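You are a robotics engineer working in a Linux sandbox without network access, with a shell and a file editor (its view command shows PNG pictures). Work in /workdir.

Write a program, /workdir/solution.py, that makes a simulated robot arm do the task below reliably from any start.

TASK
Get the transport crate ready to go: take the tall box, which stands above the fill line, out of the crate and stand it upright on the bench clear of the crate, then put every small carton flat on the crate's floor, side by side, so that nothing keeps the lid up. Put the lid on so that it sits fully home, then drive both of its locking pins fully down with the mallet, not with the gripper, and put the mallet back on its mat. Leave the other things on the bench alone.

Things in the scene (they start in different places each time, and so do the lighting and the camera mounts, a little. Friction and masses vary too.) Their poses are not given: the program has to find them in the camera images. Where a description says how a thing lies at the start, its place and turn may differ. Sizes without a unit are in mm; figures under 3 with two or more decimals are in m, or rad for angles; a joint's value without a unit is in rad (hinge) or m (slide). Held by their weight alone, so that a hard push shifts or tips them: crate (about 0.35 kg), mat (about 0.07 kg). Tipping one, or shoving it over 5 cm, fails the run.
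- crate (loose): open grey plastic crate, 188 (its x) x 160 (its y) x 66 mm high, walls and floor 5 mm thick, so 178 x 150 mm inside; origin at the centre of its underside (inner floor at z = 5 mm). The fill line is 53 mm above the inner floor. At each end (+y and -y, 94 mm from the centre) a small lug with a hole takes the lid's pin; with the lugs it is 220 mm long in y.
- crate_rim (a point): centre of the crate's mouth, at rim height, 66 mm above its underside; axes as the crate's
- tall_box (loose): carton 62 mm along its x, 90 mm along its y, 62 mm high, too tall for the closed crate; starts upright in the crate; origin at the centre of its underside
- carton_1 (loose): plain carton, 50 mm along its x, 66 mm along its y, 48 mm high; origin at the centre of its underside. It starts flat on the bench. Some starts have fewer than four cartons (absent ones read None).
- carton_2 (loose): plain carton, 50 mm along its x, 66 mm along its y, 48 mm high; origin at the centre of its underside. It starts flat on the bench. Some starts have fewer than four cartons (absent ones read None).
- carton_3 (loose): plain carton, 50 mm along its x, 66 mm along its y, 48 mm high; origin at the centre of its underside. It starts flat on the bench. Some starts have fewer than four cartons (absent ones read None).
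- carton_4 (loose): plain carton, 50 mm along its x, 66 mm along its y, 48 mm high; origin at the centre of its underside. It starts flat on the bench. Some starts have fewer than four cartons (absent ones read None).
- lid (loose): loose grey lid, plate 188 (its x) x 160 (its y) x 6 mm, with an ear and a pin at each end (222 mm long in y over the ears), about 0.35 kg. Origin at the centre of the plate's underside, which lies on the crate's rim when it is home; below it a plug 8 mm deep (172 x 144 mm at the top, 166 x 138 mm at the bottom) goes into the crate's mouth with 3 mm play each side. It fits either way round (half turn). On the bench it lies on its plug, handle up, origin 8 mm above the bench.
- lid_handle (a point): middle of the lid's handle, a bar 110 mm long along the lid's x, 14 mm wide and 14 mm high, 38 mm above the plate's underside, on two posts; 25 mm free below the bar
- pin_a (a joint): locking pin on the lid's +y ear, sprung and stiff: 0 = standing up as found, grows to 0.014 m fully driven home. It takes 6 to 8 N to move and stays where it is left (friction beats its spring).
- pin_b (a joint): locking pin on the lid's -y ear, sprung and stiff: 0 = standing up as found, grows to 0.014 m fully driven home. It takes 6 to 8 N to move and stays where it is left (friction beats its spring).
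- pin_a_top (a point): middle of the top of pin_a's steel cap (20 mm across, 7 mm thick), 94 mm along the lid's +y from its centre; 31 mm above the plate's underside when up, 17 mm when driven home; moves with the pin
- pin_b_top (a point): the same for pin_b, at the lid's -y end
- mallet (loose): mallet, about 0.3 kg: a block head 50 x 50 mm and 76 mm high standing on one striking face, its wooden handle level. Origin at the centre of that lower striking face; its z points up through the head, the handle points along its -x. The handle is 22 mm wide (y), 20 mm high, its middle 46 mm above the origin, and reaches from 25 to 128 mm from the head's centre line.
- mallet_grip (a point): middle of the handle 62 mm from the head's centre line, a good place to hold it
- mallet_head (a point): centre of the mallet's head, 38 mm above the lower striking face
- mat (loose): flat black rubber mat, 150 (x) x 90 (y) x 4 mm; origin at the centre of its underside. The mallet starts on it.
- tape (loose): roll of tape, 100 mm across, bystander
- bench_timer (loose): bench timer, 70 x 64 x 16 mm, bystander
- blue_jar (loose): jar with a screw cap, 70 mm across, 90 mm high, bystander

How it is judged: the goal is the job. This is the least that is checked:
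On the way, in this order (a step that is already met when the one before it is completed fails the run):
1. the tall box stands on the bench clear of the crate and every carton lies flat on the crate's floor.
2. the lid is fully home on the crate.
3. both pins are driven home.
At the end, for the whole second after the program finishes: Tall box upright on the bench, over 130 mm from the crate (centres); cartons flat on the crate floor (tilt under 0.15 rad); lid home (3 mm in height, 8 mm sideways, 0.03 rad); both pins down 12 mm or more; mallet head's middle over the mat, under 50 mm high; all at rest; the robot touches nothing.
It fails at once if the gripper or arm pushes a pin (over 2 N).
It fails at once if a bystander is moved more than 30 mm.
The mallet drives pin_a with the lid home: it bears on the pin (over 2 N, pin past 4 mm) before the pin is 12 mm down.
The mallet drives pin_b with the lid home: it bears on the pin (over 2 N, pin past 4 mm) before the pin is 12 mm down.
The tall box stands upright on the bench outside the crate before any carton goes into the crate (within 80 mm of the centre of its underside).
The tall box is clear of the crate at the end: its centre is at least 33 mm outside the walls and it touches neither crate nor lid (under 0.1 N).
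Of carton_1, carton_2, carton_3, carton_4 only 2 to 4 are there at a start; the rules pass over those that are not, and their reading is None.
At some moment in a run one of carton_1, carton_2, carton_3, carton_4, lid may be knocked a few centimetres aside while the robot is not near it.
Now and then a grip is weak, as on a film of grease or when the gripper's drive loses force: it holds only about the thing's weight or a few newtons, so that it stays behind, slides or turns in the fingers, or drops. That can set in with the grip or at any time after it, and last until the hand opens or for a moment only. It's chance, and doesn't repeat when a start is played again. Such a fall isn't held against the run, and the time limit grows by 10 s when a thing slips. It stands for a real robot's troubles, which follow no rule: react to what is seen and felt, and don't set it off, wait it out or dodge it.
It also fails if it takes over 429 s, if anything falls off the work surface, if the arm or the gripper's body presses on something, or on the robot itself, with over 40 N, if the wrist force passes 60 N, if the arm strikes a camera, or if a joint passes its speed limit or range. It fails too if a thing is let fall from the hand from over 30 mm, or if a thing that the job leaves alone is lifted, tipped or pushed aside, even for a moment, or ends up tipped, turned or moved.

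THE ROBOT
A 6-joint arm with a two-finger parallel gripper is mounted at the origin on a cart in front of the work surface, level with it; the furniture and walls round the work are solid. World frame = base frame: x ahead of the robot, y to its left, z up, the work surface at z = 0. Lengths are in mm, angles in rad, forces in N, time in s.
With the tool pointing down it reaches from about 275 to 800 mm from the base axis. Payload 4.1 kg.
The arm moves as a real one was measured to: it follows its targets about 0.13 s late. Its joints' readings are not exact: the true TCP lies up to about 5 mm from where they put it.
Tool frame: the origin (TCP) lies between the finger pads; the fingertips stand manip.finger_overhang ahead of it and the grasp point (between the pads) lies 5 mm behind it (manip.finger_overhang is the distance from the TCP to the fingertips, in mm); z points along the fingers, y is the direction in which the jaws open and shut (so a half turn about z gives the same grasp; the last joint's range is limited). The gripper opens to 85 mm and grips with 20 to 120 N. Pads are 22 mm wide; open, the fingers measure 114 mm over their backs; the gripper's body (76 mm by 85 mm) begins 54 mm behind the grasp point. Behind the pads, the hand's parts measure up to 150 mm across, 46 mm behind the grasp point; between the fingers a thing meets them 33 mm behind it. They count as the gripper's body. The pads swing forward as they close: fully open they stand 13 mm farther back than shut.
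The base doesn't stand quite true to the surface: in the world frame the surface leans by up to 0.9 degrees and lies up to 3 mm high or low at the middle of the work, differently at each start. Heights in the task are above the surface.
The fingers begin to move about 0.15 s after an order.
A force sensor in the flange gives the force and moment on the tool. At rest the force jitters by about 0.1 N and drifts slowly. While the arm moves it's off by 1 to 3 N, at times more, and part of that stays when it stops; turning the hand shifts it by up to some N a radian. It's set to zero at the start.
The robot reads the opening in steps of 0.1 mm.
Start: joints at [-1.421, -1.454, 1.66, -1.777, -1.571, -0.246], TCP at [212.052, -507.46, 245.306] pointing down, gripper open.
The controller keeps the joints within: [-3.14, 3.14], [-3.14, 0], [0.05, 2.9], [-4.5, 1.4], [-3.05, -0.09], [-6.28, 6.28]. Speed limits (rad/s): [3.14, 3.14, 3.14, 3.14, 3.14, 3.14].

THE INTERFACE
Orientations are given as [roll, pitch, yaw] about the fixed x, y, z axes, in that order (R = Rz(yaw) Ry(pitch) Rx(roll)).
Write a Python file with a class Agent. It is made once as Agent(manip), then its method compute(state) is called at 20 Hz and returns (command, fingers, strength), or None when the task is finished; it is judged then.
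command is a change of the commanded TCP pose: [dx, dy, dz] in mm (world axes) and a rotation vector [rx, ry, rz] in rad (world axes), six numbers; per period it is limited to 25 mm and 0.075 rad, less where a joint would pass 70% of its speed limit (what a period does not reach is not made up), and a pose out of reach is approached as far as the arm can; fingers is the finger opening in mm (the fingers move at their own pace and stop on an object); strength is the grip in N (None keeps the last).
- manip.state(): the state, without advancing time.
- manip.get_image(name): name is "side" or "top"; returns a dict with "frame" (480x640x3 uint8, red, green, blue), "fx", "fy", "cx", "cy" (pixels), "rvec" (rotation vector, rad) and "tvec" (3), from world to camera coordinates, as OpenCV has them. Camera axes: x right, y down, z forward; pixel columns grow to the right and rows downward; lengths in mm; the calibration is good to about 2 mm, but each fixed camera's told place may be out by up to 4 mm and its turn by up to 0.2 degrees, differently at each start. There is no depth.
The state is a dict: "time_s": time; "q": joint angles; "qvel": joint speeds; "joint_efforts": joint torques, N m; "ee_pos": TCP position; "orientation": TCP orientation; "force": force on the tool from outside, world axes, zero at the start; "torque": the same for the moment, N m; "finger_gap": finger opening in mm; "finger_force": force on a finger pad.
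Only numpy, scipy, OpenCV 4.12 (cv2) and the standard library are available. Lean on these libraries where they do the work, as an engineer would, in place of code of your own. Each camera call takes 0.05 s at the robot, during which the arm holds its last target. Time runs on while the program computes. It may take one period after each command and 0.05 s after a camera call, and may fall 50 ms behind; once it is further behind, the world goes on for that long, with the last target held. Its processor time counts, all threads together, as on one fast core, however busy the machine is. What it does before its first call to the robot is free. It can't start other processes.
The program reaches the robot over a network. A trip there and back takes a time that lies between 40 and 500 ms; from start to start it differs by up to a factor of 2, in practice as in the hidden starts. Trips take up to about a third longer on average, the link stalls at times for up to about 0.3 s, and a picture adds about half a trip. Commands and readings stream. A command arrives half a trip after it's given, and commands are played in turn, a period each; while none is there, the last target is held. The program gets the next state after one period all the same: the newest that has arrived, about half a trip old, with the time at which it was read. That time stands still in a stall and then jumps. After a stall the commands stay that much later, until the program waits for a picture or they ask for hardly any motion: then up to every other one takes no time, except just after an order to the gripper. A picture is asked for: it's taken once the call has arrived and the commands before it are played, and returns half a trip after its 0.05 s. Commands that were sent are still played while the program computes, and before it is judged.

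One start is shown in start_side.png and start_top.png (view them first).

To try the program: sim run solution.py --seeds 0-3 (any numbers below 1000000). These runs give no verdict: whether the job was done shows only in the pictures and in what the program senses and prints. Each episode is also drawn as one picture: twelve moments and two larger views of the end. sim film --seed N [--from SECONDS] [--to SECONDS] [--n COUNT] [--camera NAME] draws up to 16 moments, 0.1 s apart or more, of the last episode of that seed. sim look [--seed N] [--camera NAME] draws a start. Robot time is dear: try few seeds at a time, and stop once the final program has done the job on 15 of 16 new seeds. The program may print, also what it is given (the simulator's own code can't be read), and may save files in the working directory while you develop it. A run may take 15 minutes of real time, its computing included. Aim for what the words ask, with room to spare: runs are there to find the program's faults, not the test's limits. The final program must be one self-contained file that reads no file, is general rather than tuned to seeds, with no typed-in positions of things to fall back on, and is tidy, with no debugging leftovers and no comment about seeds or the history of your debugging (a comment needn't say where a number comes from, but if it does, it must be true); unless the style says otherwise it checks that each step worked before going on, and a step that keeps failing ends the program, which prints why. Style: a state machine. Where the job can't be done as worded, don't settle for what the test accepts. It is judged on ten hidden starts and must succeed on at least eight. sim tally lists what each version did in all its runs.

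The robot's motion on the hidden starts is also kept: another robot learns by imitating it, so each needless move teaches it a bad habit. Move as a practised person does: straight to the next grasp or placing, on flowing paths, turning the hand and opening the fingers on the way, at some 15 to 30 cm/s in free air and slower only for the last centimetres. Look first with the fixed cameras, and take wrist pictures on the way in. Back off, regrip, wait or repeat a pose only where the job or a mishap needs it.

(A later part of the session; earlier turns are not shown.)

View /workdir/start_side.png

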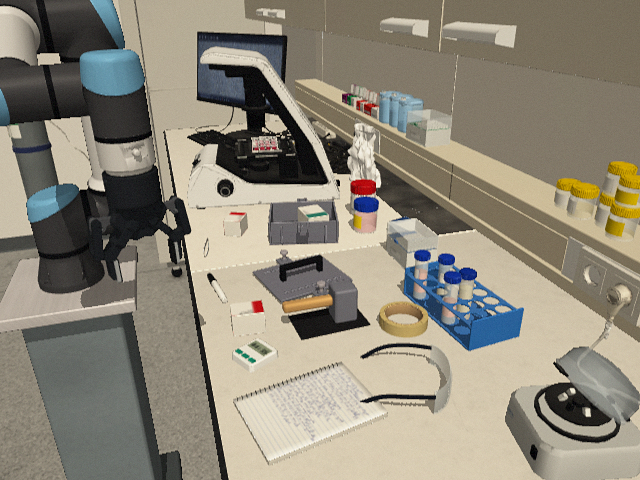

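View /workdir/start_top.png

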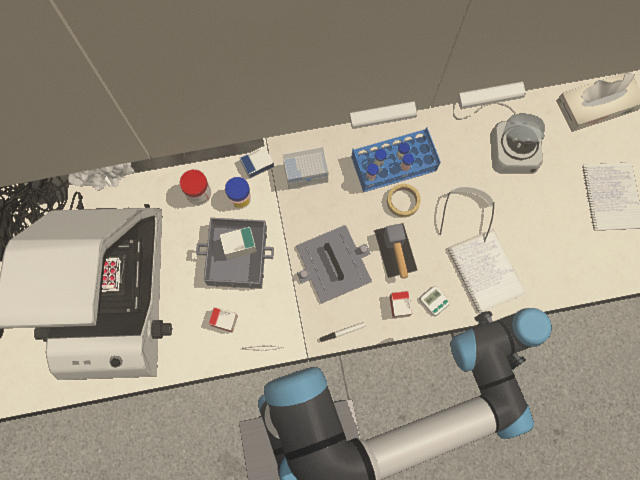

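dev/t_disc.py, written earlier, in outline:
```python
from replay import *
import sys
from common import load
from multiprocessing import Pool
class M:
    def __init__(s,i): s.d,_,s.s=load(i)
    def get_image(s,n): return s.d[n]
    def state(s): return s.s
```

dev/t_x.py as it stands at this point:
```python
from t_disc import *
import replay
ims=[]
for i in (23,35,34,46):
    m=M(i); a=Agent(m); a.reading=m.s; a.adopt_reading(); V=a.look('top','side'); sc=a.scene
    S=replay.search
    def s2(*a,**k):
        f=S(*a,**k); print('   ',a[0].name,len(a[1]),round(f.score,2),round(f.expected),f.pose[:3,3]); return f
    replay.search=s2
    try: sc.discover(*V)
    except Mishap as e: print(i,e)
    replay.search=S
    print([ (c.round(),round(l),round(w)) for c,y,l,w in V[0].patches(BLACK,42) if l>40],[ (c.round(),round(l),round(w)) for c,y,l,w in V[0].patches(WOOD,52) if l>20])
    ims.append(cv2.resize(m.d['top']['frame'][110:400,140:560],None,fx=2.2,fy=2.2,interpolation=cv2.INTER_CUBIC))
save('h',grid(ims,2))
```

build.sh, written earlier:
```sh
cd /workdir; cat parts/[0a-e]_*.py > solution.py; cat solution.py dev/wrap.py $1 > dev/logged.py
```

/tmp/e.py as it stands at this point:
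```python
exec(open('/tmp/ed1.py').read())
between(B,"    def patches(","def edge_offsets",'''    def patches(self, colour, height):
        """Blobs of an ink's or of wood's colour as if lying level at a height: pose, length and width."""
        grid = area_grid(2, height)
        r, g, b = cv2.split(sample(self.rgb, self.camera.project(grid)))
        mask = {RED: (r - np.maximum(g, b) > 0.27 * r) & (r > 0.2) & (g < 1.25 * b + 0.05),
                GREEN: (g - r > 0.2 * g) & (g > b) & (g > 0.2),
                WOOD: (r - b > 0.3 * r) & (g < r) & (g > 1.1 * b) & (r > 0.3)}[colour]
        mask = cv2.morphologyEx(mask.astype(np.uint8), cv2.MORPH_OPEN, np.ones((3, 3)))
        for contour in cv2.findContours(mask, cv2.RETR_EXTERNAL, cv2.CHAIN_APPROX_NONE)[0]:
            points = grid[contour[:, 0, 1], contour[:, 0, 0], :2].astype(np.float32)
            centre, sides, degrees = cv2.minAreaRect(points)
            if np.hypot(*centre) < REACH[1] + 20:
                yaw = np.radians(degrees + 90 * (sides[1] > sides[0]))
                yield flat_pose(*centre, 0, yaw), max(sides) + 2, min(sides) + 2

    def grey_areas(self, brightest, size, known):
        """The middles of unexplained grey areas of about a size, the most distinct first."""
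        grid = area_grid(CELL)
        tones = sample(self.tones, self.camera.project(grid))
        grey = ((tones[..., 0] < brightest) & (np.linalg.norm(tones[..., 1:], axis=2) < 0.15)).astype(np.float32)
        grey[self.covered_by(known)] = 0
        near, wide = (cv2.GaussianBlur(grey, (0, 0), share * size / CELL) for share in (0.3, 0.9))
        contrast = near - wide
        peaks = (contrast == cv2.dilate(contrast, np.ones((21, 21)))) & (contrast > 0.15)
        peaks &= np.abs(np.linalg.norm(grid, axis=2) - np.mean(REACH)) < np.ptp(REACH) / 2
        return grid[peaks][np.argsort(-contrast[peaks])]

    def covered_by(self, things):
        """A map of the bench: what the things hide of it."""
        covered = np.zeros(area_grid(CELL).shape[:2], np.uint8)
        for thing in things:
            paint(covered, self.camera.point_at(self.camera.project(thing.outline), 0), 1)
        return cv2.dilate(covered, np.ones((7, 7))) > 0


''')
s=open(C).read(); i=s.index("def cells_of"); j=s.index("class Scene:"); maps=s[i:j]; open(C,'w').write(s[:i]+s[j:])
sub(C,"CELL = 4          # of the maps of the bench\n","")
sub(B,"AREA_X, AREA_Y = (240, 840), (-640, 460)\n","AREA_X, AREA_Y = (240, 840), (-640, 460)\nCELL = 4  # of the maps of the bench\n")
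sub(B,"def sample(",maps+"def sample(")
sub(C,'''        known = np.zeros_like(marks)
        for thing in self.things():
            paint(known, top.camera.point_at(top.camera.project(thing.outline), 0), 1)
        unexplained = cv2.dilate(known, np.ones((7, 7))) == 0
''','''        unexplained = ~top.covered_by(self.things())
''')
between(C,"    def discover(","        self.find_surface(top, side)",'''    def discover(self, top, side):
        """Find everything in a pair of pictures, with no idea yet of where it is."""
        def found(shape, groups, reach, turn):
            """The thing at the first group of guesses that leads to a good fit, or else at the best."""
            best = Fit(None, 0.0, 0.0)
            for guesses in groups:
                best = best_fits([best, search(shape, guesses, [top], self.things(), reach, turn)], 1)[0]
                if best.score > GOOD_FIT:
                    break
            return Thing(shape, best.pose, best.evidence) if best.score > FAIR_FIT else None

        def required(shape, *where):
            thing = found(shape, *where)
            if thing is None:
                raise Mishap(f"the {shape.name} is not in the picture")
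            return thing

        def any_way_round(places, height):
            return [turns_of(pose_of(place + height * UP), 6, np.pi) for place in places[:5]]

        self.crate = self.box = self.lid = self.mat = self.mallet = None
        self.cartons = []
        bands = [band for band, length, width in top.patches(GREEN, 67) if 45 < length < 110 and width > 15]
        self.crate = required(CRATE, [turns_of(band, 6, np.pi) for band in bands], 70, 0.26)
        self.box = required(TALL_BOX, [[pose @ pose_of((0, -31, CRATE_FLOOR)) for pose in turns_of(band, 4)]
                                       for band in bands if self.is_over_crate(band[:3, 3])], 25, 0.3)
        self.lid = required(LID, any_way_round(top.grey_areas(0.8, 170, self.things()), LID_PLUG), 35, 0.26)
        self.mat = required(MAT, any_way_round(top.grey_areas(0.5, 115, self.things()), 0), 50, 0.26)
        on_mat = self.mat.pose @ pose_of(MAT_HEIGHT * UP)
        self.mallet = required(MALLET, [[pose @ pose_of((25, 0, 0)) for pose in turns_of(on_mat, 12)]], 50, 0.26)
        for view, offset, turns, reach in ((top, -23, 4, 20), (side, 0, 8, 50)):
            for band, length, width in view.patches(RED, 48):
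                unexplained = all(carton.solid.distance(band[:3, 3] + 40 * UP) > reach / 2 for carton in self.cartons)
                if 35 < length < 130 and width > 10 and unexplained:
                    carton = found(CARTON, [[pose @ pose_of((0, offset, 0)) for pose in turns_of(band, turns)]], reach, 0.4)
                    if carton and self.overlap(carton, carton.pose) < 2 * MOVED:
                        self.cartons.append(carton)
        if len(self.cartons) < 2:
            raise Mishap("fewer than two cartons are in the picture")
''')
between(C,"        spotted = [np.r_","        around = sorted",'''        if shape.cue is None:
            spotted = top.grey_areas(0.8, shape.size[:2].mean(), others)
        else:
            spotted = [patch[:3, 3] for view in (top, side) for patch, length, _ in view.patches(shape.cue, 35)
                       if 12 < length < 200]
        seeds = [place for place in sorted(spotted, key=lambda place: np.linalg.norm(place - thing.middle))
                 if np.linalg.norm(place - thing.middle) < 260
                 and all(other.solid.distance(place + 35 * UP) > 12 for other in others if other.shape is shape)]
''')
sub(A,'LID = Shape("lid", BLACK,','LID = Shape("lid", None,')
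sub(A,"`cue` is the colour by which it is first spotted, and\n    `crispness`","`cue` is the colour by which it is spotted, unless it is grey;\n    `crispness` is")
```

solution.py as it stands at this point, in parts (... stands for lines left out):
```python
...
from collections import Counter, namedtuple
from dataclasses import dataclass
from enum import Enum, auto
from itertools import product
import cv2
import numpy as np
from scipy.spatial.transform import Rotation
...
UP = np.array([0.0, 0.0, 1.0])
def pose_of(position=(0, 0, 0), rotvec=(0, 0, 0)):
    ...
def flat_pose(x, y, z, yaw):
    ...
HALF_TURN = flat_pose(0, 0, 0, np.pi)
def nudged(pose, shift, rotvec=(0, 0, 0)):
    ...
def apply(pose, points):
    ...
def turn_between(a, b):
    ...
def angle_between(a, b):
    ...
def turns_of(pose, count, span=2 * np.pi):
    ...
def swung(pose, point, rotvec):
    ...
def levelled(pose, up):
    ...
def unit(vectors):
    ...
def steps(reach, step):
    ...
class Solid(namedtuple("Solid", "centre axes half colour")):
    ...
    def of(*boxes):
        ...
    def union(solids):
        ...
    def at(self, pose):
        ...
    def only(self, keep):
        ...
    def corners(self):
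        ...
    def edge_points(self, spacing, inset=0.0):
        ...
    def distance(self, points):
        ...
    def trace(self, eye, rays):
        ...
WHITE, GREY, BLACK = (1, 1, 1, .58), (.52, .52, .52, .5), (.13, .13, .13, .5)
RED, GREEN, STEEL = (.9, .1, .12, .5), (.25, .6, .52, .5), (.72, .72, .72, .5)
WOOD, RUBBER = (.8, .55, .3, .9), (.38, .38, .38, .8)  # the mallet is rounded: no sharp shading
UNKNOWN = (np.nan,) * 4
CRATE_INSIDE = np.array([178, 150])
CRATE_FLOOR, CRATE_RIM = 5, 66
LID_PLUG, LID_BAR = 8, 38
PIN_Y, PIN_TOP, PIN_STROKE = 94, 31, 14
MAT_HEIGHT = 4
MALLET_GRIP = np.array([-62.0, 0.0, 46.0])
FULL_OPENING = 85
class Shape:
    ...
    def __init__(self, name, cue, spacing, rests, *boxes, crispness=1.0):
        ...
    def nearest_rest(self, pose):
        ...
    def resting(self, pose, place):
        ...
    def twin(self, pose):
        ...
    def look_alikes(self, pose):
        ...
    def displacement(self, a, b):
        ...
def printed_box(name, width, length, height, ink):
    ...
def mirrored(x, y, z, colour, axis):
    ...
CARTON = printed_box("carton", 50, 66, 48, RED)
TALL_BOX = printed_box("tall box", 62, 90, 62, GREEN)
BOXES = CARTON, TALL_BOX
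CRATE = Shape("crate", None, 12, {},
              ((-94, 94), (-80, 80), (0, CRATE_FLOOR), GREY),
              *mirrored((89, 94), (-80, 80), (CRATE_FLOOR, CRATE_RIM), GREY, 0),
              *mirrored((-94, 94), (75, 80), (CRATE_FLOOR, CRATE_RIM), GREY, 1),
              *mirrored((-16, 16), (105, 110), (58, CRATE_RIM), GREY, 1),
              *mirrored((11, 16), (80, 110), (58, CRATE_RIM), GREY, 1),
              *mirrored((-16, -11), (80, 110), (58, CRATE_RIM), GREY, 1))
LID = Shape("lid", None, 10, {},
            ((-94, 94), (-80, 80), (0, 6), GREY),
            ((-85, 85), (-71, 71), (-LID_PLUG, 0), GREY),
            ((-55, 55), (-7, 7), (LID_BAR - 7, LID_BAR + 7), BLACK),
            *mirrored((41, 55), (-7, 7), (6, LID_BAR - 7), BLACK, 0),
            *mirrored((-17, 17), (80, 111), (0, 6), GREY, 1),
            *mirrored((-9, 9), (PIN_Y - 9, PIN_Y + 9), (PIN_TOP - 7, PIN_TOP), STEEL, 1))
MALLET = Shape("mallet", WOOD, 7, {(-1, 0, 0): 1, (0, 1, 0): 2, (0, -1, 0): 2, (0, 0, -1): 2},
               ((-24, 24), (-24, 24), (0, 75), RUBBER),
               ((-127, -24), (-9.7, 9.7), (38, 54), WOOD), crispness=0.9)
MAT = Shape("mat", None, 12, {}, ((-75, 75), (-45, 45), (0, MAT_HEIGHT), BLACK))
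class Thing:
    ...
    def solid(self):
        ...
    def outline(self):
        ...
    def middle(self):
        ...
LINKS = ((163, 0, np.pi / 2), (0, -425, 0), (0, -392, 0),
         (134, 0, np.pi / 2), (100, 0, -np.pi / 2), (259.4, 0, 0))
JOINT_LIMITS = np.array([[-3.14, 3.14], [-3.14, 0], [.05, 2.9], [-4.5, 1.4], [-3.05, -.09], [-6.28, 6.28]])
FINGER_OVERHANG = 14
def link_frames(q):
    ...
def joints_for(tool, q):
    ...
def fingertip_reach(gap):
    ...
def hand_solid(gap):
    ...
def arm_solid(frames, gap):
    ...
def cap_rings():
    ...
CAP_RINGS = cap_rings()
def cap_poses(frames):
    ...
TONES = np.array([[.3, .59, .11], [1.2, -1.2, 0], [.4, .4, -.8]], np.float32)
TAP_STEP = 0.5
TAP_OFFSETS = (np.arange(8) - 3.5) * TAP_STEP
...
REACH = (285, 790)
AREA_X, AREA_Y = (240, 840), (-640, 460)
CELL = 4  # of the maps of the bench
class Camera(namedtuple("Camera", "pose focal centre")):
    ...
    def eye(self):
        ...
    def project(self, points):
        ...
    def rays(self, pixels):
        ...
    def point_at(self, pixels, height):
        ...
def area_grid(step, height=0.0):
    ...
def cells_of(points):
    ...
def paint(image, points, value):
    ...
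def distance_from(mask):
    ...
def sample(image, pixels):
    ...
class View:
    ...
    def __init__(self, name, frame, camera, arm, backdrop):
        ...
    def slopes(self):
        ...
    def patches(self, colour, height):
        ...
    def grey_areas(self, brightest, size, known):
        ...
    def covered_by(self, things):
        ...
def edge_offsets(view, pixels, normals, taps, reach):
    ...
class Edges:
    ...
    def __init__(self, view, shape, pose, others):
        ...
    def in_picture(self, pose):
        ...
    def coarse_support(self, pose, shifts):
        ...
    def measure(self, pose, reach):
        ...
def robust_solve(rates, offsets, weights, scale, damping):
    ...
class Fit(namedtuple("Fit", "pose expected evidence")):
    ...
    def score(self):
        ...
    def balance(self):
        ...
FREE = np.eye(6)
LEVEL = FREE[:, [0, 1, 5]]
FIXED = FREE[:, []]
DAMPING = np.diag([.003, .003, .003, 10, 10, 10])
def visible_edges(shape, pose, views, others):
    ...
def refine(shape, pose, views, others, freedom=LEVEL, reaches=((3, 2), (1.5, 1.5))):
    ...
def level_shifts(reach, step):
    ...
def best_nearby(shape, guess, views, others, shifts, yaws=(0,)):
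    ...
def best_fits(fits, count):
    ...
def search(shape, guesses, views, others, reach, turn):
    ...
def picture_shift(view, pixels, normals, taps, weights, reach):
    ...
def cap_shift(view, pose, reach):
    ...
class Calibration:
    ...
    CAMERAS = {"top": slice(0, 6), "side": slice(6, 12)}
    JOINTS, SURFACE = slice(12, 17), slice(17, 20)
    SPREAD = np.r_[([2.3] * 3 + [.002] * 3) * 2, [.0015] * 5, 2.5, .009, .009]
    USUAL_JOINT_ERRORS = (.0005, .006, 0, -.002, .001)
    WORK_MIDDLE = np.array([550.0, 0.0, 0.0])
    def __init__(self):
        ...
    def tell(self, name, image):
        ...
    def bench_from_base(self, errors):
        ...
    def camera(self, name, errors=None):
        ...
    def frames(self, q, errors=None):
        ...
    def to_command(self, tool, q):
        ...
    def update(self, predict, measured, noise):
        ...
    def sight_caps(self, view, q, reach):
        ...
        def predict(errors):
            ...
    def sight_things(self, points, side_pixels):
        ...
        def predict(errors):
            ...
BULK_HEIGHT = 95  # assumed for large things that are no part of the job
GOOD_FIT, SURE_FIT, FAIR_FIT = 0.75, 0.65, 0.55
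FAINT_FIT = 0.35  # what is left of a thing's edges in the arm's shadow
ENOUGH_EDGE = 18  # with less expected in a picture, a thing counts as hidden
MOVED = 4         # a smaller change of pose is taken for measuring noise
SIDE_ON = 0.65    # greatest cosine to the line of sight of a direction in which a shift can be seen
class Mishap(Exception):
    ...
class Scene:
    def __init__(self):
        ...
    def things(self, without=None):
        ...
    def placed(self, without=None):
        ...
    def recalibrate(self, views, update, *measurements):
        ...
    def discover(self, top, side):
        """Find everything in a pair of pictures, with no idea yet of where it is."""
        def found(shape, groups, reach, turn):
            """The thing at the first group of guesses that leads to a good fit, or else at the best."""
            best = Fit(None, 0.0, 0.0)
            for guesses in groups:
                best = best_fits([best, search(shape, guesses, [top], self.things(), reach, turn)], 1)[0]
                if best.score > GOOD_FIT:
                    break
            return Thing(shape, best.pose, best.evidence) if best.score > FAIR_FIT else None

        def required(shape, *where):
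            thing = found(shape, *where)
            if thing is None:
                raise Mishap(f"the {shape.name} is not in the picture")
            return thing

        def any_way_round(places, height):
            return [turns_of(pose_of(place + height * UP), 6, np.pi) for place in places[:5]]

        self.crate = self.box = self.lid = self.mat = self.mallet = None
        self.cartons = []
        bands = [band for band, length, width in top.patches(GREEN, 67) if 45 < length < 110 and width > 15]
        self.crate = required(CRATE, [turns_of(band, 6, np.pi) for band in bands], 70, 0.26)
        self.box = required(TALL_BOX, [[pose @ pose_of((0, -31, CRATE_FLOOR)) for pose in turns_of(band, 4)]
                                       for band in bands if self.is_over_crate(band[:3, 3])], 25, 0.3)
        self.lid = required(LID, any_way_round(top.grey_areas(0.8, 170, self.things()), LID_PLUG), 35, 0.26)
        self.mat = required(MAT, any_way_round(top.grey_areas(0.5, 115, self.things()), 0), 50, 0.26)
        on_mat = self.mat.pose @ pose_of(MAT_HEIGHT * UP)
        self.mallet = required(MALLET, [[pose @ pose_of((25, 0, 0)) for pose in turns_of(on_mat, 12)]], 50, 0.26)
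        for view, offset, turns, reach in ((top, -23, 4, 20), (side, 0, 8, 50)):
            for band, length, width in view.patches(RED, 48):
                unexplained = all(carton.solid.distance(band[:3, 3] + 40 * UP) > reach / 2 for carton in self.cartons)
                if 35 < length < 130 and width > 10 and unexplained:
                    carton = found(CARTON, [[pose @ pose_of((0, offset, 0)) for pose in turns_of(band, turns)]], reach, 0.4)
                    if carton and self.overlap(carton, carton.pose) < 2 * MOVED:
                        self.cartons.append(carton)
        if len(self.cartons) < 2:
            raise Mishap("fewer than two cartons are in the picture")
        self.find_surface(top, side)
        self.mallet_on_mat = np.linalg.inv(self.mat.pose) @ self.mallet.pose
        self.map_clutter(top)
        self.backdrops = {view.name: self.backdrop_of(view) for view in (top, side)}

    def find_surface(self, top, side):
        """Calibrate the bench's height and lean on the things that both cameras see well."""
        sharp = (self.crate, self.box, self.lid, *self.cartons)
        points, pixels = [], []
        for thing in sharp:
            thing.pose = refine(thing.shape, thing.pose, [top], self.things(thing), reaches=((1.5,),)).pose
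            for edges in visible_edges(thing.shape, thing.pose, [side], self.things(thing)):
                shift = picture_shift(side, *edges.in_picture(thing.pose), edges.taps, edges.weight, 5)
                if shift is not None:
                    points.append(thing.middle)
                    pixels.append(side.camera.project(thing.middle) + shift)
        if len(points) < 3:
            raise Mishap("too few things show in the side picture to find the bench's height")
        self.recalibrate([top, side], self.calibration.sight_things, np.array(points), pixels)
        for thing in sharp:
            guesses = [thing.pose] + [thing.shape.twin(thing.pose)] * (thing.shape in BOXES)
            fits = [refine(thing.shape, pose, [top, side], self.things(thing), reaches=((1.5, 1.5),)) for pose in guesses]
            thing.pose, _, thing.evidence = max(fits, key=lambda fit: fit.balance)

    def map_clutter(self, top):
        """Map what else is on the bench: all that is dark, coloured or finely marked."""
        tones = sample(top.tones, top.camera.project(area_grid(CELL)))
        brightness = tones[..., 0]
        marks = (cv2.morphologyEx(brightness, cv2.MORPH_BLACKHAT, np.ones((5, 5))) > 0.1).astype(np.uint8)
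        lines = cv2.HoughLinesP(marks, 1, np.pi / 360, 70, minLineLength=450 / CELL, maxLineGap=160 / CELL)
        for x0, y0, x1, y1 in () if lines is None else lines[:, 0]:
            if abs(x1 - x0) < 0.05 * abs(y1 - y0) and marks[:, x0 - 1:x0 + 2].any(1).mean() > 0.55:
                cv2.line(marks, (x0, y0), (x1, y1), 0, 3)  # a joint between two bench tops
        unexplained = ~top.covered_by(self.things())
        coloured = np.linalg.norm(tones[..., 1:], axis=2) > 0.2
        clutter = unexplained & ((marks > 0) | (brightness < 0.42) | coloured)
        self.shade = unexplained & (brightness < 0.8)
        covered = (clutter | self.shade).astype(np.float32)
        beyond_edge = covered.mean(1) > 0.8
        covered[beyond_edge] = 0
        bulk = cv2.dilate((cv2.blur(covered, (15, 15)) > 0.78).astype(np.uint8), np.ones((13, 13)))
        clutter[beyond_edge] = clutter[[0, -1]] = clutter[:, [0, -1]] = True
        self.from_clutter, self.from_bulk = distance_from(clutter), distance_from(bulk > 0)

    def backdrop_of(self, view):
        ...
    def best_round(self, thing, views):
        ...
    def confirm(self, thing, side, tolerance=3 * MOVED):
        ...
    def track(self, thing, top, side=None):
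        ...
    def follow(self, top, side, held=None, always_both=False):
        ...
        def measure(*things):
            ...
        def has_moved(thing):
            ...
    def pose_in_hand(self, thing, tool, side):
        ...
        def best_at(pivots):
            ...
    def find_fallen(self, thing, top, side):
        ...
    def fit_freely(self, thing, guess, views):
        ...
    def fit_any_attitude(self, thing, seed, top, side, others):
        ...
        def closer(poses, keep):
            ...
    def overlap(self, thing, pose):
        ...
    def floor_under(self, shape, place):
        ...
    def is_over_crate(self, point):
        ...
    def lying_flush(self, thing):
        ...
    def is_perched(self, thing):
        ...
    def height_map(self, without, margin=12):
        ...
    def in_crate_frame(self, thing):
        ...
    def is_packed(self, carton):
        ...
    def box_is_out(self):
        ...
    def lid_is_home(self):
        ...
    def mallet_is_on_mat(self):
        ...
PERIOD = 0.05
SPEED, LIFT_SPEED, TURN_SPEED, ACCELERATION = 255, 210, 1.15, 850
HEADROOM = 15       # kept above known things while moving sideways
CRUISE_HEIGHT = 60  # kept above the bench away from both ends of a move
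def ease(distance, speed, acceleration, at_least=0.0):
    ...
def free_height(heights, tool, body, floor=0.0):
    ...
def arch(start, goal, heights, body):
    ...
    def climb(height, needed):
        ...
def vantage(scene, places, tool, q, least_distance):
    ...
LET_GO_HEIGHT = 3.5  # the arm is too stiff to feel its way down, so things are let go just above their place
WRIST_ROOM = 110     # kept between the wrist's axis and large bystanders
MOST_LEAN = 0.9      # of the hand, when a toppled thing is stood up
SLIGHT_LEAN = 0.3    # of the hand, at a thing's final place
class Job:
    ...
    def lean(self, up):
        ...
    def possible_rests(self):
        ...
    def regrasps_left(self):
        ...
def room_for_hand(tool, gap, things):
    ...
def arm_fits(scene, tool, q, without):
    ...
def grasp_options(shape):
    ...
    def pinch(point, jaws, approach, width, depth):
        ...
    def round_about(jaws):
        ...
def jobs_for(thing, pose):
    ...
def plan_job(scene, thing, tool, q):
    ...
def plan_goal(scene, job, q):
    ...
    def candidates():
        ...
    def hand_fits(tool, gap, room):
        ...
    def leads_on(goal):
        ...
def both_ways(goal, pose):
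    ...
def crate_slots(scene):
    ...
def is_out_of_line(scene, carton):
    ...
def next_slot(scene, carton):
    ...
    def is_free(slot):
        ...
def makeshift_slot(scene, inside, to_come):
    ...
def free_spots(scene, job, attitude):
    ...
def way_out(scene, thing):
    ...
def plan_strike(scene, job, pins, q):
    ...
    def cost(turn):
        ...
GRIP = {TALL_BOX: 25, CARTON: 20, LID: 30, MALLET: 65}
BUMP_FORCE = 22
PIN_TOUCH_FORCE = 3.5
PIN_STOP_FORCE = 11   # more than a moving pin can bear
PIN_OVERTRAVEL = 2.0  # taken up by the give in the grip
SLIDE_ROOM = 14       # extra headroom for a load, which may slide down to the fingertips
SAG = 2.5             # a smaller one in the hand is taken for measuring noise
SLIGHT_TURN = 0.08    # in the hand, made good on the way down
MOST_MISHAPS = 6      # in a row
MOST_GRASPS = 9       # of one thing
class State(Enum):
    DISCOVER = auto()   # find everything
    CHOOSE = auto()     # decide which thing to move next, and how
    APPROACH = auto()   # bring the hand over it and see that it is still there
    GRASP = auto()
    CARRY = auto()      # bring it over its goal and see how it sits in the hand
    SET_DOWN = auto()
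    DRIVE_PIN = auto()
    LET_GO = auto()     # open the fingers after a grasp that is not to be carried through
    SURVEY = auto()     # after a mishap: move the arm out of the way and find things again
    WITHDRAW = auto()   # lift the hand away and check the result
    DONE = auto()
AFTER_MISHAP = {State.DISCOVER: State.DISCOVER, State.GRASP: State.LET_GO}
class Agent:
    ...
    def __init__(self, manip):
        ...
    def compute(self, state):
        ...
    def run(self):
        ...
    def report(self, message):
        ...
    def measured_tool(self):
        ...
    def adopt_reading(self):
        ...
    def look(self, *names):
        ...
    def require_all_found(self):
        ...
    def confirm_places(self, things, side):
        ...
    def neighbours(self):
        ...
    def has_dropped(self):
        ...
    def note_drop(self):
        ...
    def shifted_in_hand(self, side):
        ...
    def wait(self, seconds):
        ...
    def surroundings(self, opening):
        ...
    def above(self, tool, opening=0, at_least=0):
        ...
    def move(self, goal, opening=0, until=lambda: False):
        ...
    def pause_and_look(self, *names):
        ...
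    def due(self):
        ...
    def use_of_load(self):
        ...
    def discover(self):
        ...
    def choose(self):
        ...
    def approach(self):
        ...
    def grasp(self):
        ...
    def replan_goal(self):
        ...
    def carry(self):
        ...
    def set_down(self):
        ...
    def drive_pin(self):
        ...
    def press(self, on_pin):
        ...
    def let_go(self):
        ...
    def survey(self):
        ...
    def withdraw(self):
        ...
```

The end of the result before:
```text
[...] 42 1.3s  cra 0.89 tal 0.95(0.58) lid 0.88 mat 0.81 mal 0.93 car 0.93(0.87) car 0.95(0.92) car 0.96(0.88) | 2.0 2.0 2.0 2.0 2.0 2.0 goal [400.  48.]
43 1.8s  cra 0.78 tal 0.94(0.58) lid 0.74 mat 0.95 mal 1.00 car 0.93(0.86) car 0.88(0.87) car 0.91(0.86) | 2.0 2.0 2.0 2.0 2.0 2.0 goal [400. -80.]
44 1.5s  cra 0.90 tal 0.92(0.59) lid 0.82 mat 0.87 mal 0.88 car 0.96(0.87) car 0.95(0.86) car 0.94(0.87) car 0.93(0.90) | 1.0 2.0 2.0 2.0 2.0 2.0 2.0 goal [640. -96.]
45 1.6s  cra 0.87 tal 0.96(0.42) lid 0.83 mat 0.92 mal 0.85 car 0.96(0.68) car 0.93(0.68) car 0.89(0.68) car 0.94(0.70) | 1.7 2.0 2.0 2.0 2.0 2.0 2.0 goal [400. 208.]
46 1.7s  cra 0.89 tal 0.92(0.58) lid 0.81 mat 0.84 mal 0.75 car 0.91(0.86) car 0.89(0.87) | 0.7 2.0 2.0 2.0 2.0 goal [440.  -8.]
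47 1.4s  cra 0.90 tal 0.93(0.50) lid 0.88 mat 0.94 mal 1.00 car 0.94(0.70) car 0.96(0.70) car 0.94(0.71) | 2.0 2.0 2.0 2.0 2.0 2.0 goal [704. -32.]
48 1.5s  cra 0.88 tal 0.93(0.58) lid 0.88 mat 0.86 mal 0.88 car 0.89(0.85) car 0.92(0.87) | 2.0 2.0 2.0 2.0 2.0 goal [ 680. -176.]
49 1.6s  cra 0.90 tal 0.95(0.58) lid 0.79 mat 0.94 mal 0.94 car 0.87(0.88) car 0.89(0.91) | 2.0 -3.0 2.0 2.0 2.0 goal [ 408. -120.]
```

```bash
cd /workdir/dev; export OMP_NUM_THREADS=1 OPENBLAS_NUM_THREADS=1; cat > t_x.py <<'E'
from t_disc import *
ims=[]
for i in map(int,sys.argv[1:]):
    m=M(i); a=Agent(m); a.reading=m.s; a.adopt_reading(); V=a.look('top','side'); sc=a.scene
    sc.discover(*V); th=sc.mallet
    f=refine(MALLET,th.pose,V,sc.things(th)); g=refine(MALLET,th.pose,V[:1],sc.things(th))
    print(i,'%.2f'%f.score,(f.pose-th.pose)[:2,3],'%.3f'%angle_between(f.pose,th.pose),'top %.2f'%g.score,(g.pose-th.pose)[:2,3],'%.3f'%angle_between(g.pose,th.pose),sc.mallet_on_mat[:2,3])
    for v in V: ims.append(draw(v,sc.things(),sc.mat.middle+[0,0,30],(45,45),5,only=[th]))
save('h',grid(ims,4))
E
python t_x.py 7 28 23 46 25 15
```

View /workdir/pics/h.png

```text
7 0.93 [ 2.  -1.7] 0.012 top 0.92 [ 1.  -2.6] 0.007 [32.3 10.9]
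28 0.98 [ -3.7 -12.7] 0.012 top 0.96 [ -3.1 -12.6] 0.006 [27.5 18.2]
23 0.76 [-0.1  0.7] 0.006 top 0.69 [-0.2  0. ] 0.001 [7. 2.]
46 0.80 [-0.1  1.2] 0.006 top 0.91 [ 0.  -0.1] 0.001 [36.  -2.5]
25 0.82 [-0.4  0.7] 0.002 top 0.88 [-0.1  0.1] 0.001 [-9.8  0.3]
15 0.82 [-1.2  1.3] 0.007 top 0.82 [-0.2  0.4] 0.001 [34.4  6.3]
```

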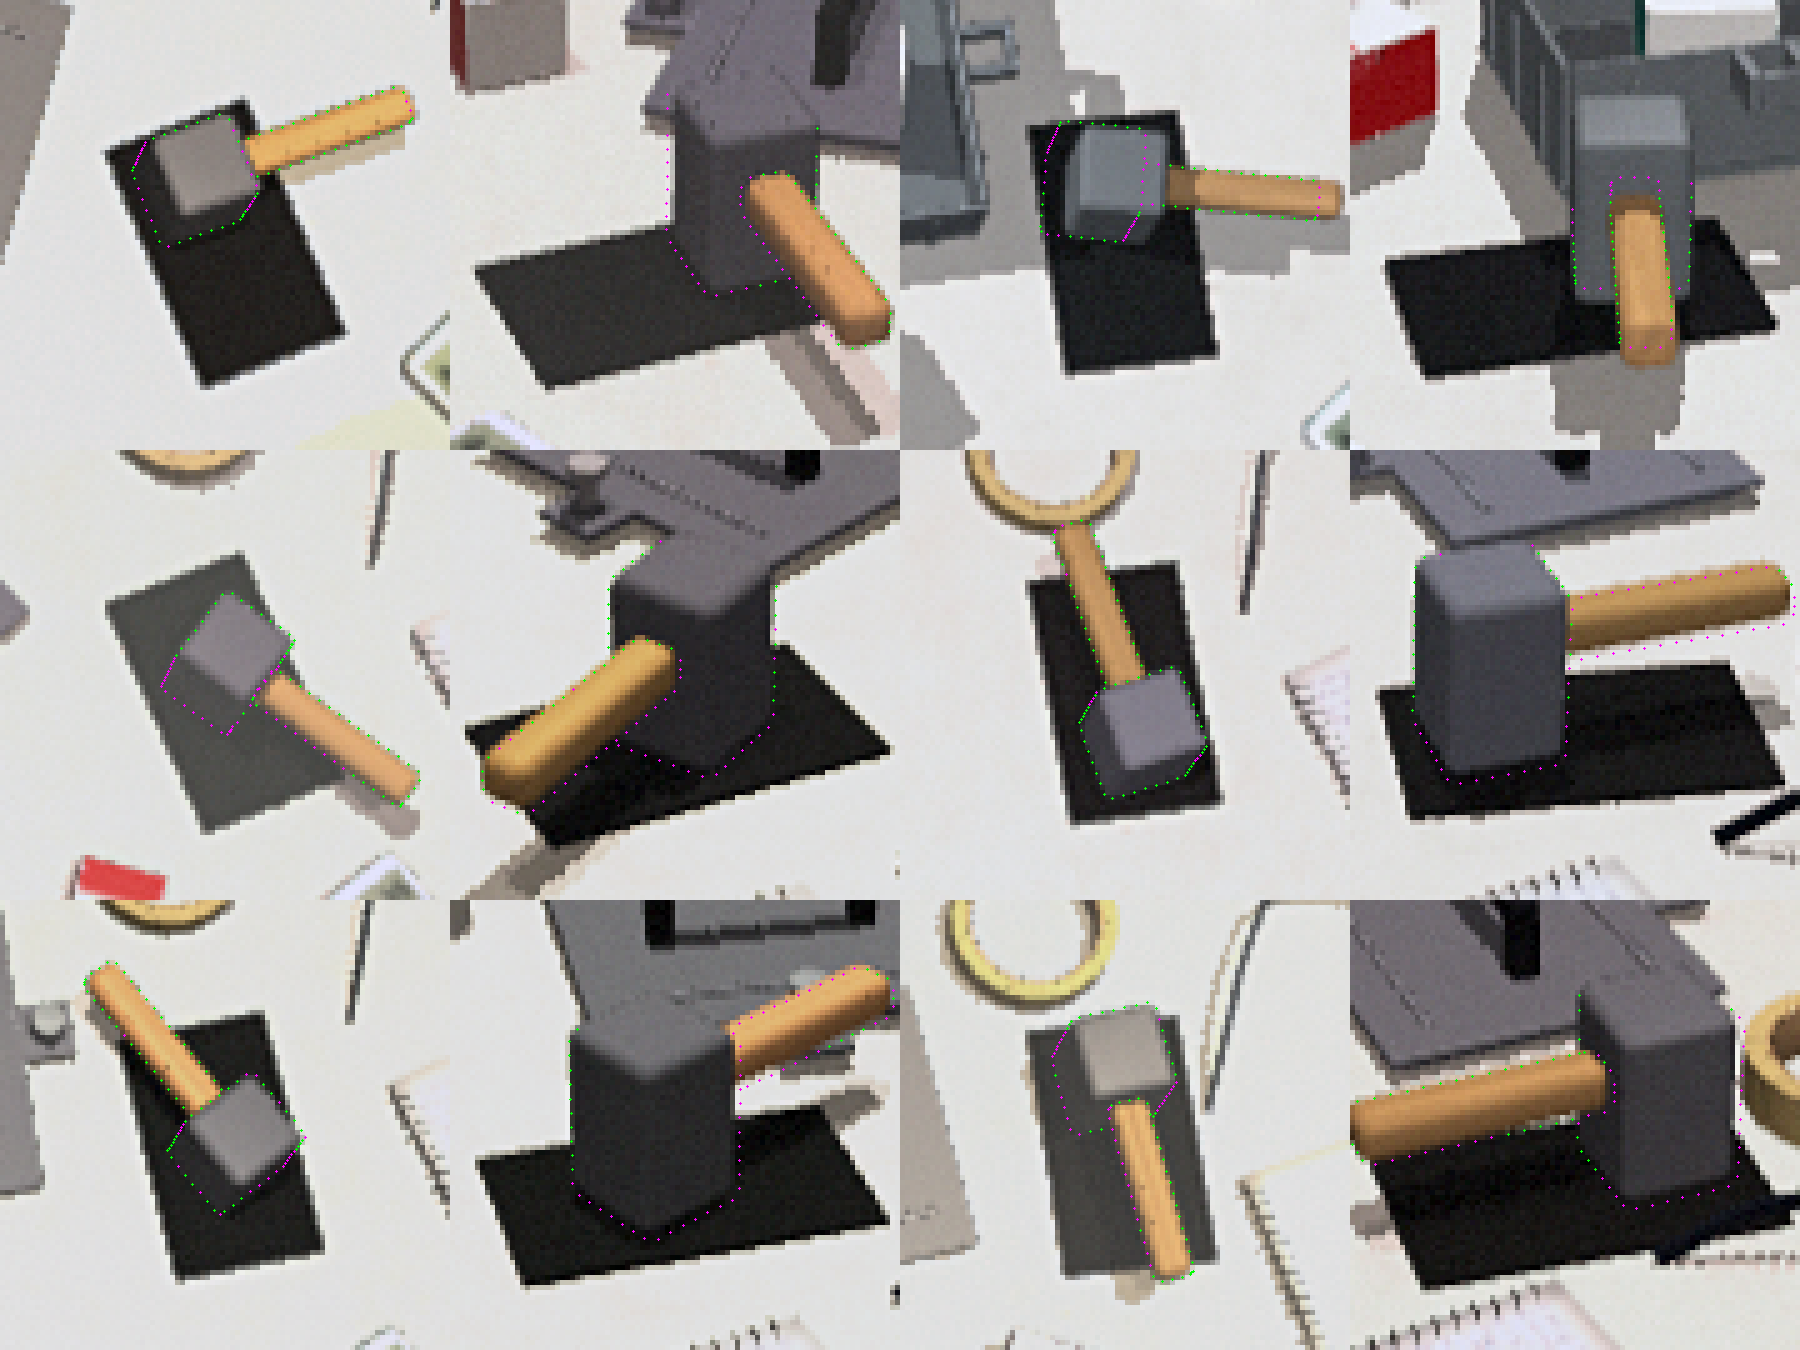

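```bash
cd /workdir; cat > /tmp/e.py <<'E'
exec(open('/tmp/ed1.py').read())
sub(C,'''        self.find_surface(top, side)
''','''        self.find_surface(top, side)
        for thing in self.things():
            self.polish(thing, [top, side])
''')
between(C,"        for thing in sharp:\n            guesses = [thing.pose]","    def map_clutter",'''
    def polish(self, thing, views):
        """Settle in both views what one leaves open: which side of its band a box is, where a handle ends."""
        shape, others, guesses = thing.shape, self.things(thing), [thing.pose]
        if shape in BOXES:
            guesses.append(shape.twin(thing.pose))
        elif shape is MALLET:
            guesses.append(best_nearby(shape, thing.pose, views, others, steps(24, 1)[:, None] * thing.pose[:3, 0]).pose)
        fits = [refine(shape, pose, views, others, reaches=((2, 1.5, 1.5),)) for pose in guesses]
        thing.pose, _, thing.evidence = max(fits, key=lambda fit: fit.balance)

''')
E
python /tmp/e.py; sh build.sh; python -m pyflakes solution.py; cd dev; export OMP_NUM_THREADS=1 OPENBLAS_NUM_THREADS=1; python t_disc.py 0 50 | awk '{print $1,$2,$4,$6,$8,$10,$12}' | paste - - - ; cat > t_x.py <<'E'
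from t_disc import *
np.set_printoptions(precision=2)
ims=[]
for i in map(int,sys.argv[1:]):
    m=M(i); a=Agent(m); a.reading=m.s; a.adopt_reading(); V=a.look('top','side'); sc=a.scene
    sc.discover(*V); th=sc.box
    j,mer=plan_job(sc,th,a.tool,a.q); T=th.pose@j.grasp
    print(i,mer,j.opening,j.lean(UP),j.grasp[:3,3],room_for_hand(T,j.opening,sc.things(th)),sc.in_crate_frame(th)[:2,3],np.arctan2(*sc.in_crate_frame(th)[1::-1,0]))
    im=draw(V[0],sc.things(),sc.crate.middle+[0,0,50],(45,45),6,only=[th,sc.crate]); u=V[0].camera.project(sc.crate.middle+[0,0,50]).astype(int)-45
    for b in hand_solid(j.opening).only(slice(2)).at(T).corners():
        b=b.copy(); b[:,2]=66; cv2.polylines(im,[cv2.convexHull(((V[0].camera.project(b)-u+.5)*6).astype(np.int32))],True,(255,0,0))
    ims.append(im)
save('h',grid(ims,3))
E
python t_x.py 46 44 15 7 45 16
```

View /workdir/pics/h.png

```text
0 1.7s 0.85 0.92(0.57) 0.83 0.94 0.89	1 1.6s 0.84 0.93(0.58) 0.87 0.96 1.03	2 1.7s 0.91 0.95(0.58) 0.85 0.96 1.00
3 1.9s 0.83 0.93(0.59) 0.84 0.95 0.99	4 1.6s 0.93 0.96(0.46) 0.75 0.94 0.94	5 2.0s 0.91 0.96(0.55) 0.90 0.88 0.94
6 1.9s 0.87 0.88(0.56) 0.92 0.94 0.98	7 1.7s 0.90 0.95(0.55) 0.85 0.94 0.93	8 2.0s 0.83 0.95(0.54) 0.74 0.96 0.95
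9 1.7s 0.94 0.95(0.56) 0.85 0.96 0.97	10 1.9s 0.88 0.92(0.44) 0.82 0.92 0.99	11 1.9s 0.88 0.92(0.58) 0.80 0.94 0.97
12 1.7s 0.87 0.94(0.59) 0.90 0.91 0.99	13 2.4s 0.85 0.95(0.57) 0.93 0.96 0.98	14 1.7s 0.76 0.94(0.45) 0.90 0.96 1.02
15 2.0s 0.88 0.91(0.44) 0.81 0.85 0.82	16 2.0s 0.90 0.93(0.57) 0.84 0.94 0.93	17 1.9s 0.90 0.88(0.41) 0.83 0.89 0.92
18 1.9s 0.87 0.95(0.57) 0.89 0.96 1.01	19 1.5s 0.85 0.93(0.49) 0.87 0.96 0.99	20 1.8s 0.94 0.95(0.58) 0.88 0.92 0.93
21 1.4s 0.93 0.92(0.56) 0.95 0.94 0.98	22 2.0s 0.74 0.95(0.47) 0.76 0.96 0.89	23 1.7s 0.82 0.89(0.39) 0.72 0.88 0.75
24 2.6s 0.82 0.84(0.59) 0.78 0.94 0.98	25 1.7s 0.82 0.95(0.58) 0.88 0.89 0.81	26 1.9s 0.85 0.93(0.58) 0.84 0.94 0.97
27 1.6s 0.90 0.94(0.58) 0.86 0.95 1.00	28 2.2s 0.83 0.92(0.58) 0.76 0.97 0.98	29 1.4s 0.86 0.94(0.60) 0.83 0.96 0.94
30 1.6s 0.91 0.94(0.57) 0.90 0.93 0.96	31 1.8s 0.84 0.92(0.58) 0.79 0.95 1.00	32 1.7s 0.91 0.95(0.57) 0.91 0.96 1.02
33 1.7s 0.93 0.93(0.46) 0.93 0.95 0.91	34 1.7s 0.93 0.93(0.54) 0.86 0.93 0.92	35 2.0s 0.94 0.95(0.57) 0.88 0.95 0.95
36 1.5s 0.82 0.90(0.59) 0.79 0.93 0.97	37 2.0s 0.86 0.94(0.57) 0.90 0.94 0.95	38 1.6s 0.91 0.90(0.46) 0.81 0.84 0.83
39 2.1s 0.85 0.94(0.59) 0.92 0.93 0.95	40 1.8s 0.75 0.94(0.45) 0.88 0.96 0.99	41 1.5s 0.84 0.89(0.40) 0.89 0.93 0.93
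42 1.6s 0.89 0.95(0.58) 0.88 0.87 0.96	43 2.5s 0.78 0.94(0.58) 0.74 0.95 1.01	44 2.2s 0.90 0.92(0.59) 0.82 0.93 0.98
45 2.1s 0.87 0.96(0.42) 0.83 0.93 0.85	46 2.0s 0.89 0.92(0.58) 0.81 0.85 0.80	47 1.9s 0.90 0.93(0.50) 0.88 0.95 1.01
48 1.8s 0.88 0.93(0.58) 0.88 0.88 0.87	49 1.7s 0.90 0.95(0.58) 0.79 0.94 0.91	
46 0.6666666666666666 66.0 0.0 [ 0.    0.   50.48] 2.4102034682898026 [39.  12.2] 0.008669341151803818
44 1.0 68.0 0.0 [ 0.    0.   50.48] 3.6349322112200877 [-21.72  21.99] 1.467104033992358
15 0.9999999578531515 68.0 0.0 [ 0.    0.   50.48] 3.3709500765131466 [-14.99 -22.56] -1.5105873262183476
7 1.5 71.0 0.0 [ 0.    0.   50.48] 5.423920408088501 [32.57  3.4 ] -0.13087633840574767
45 1.6815468469708488 74.0 0.0 [ 0.    0.   50.48] 5.044640540912546 [ 15.29 -18.03] 1.5281087786527319
16 1.76 74.0 0.0 [ 0.    6.   50.48] 6.604897347868185 [11.68 17.63] 1.8625897285373525
```

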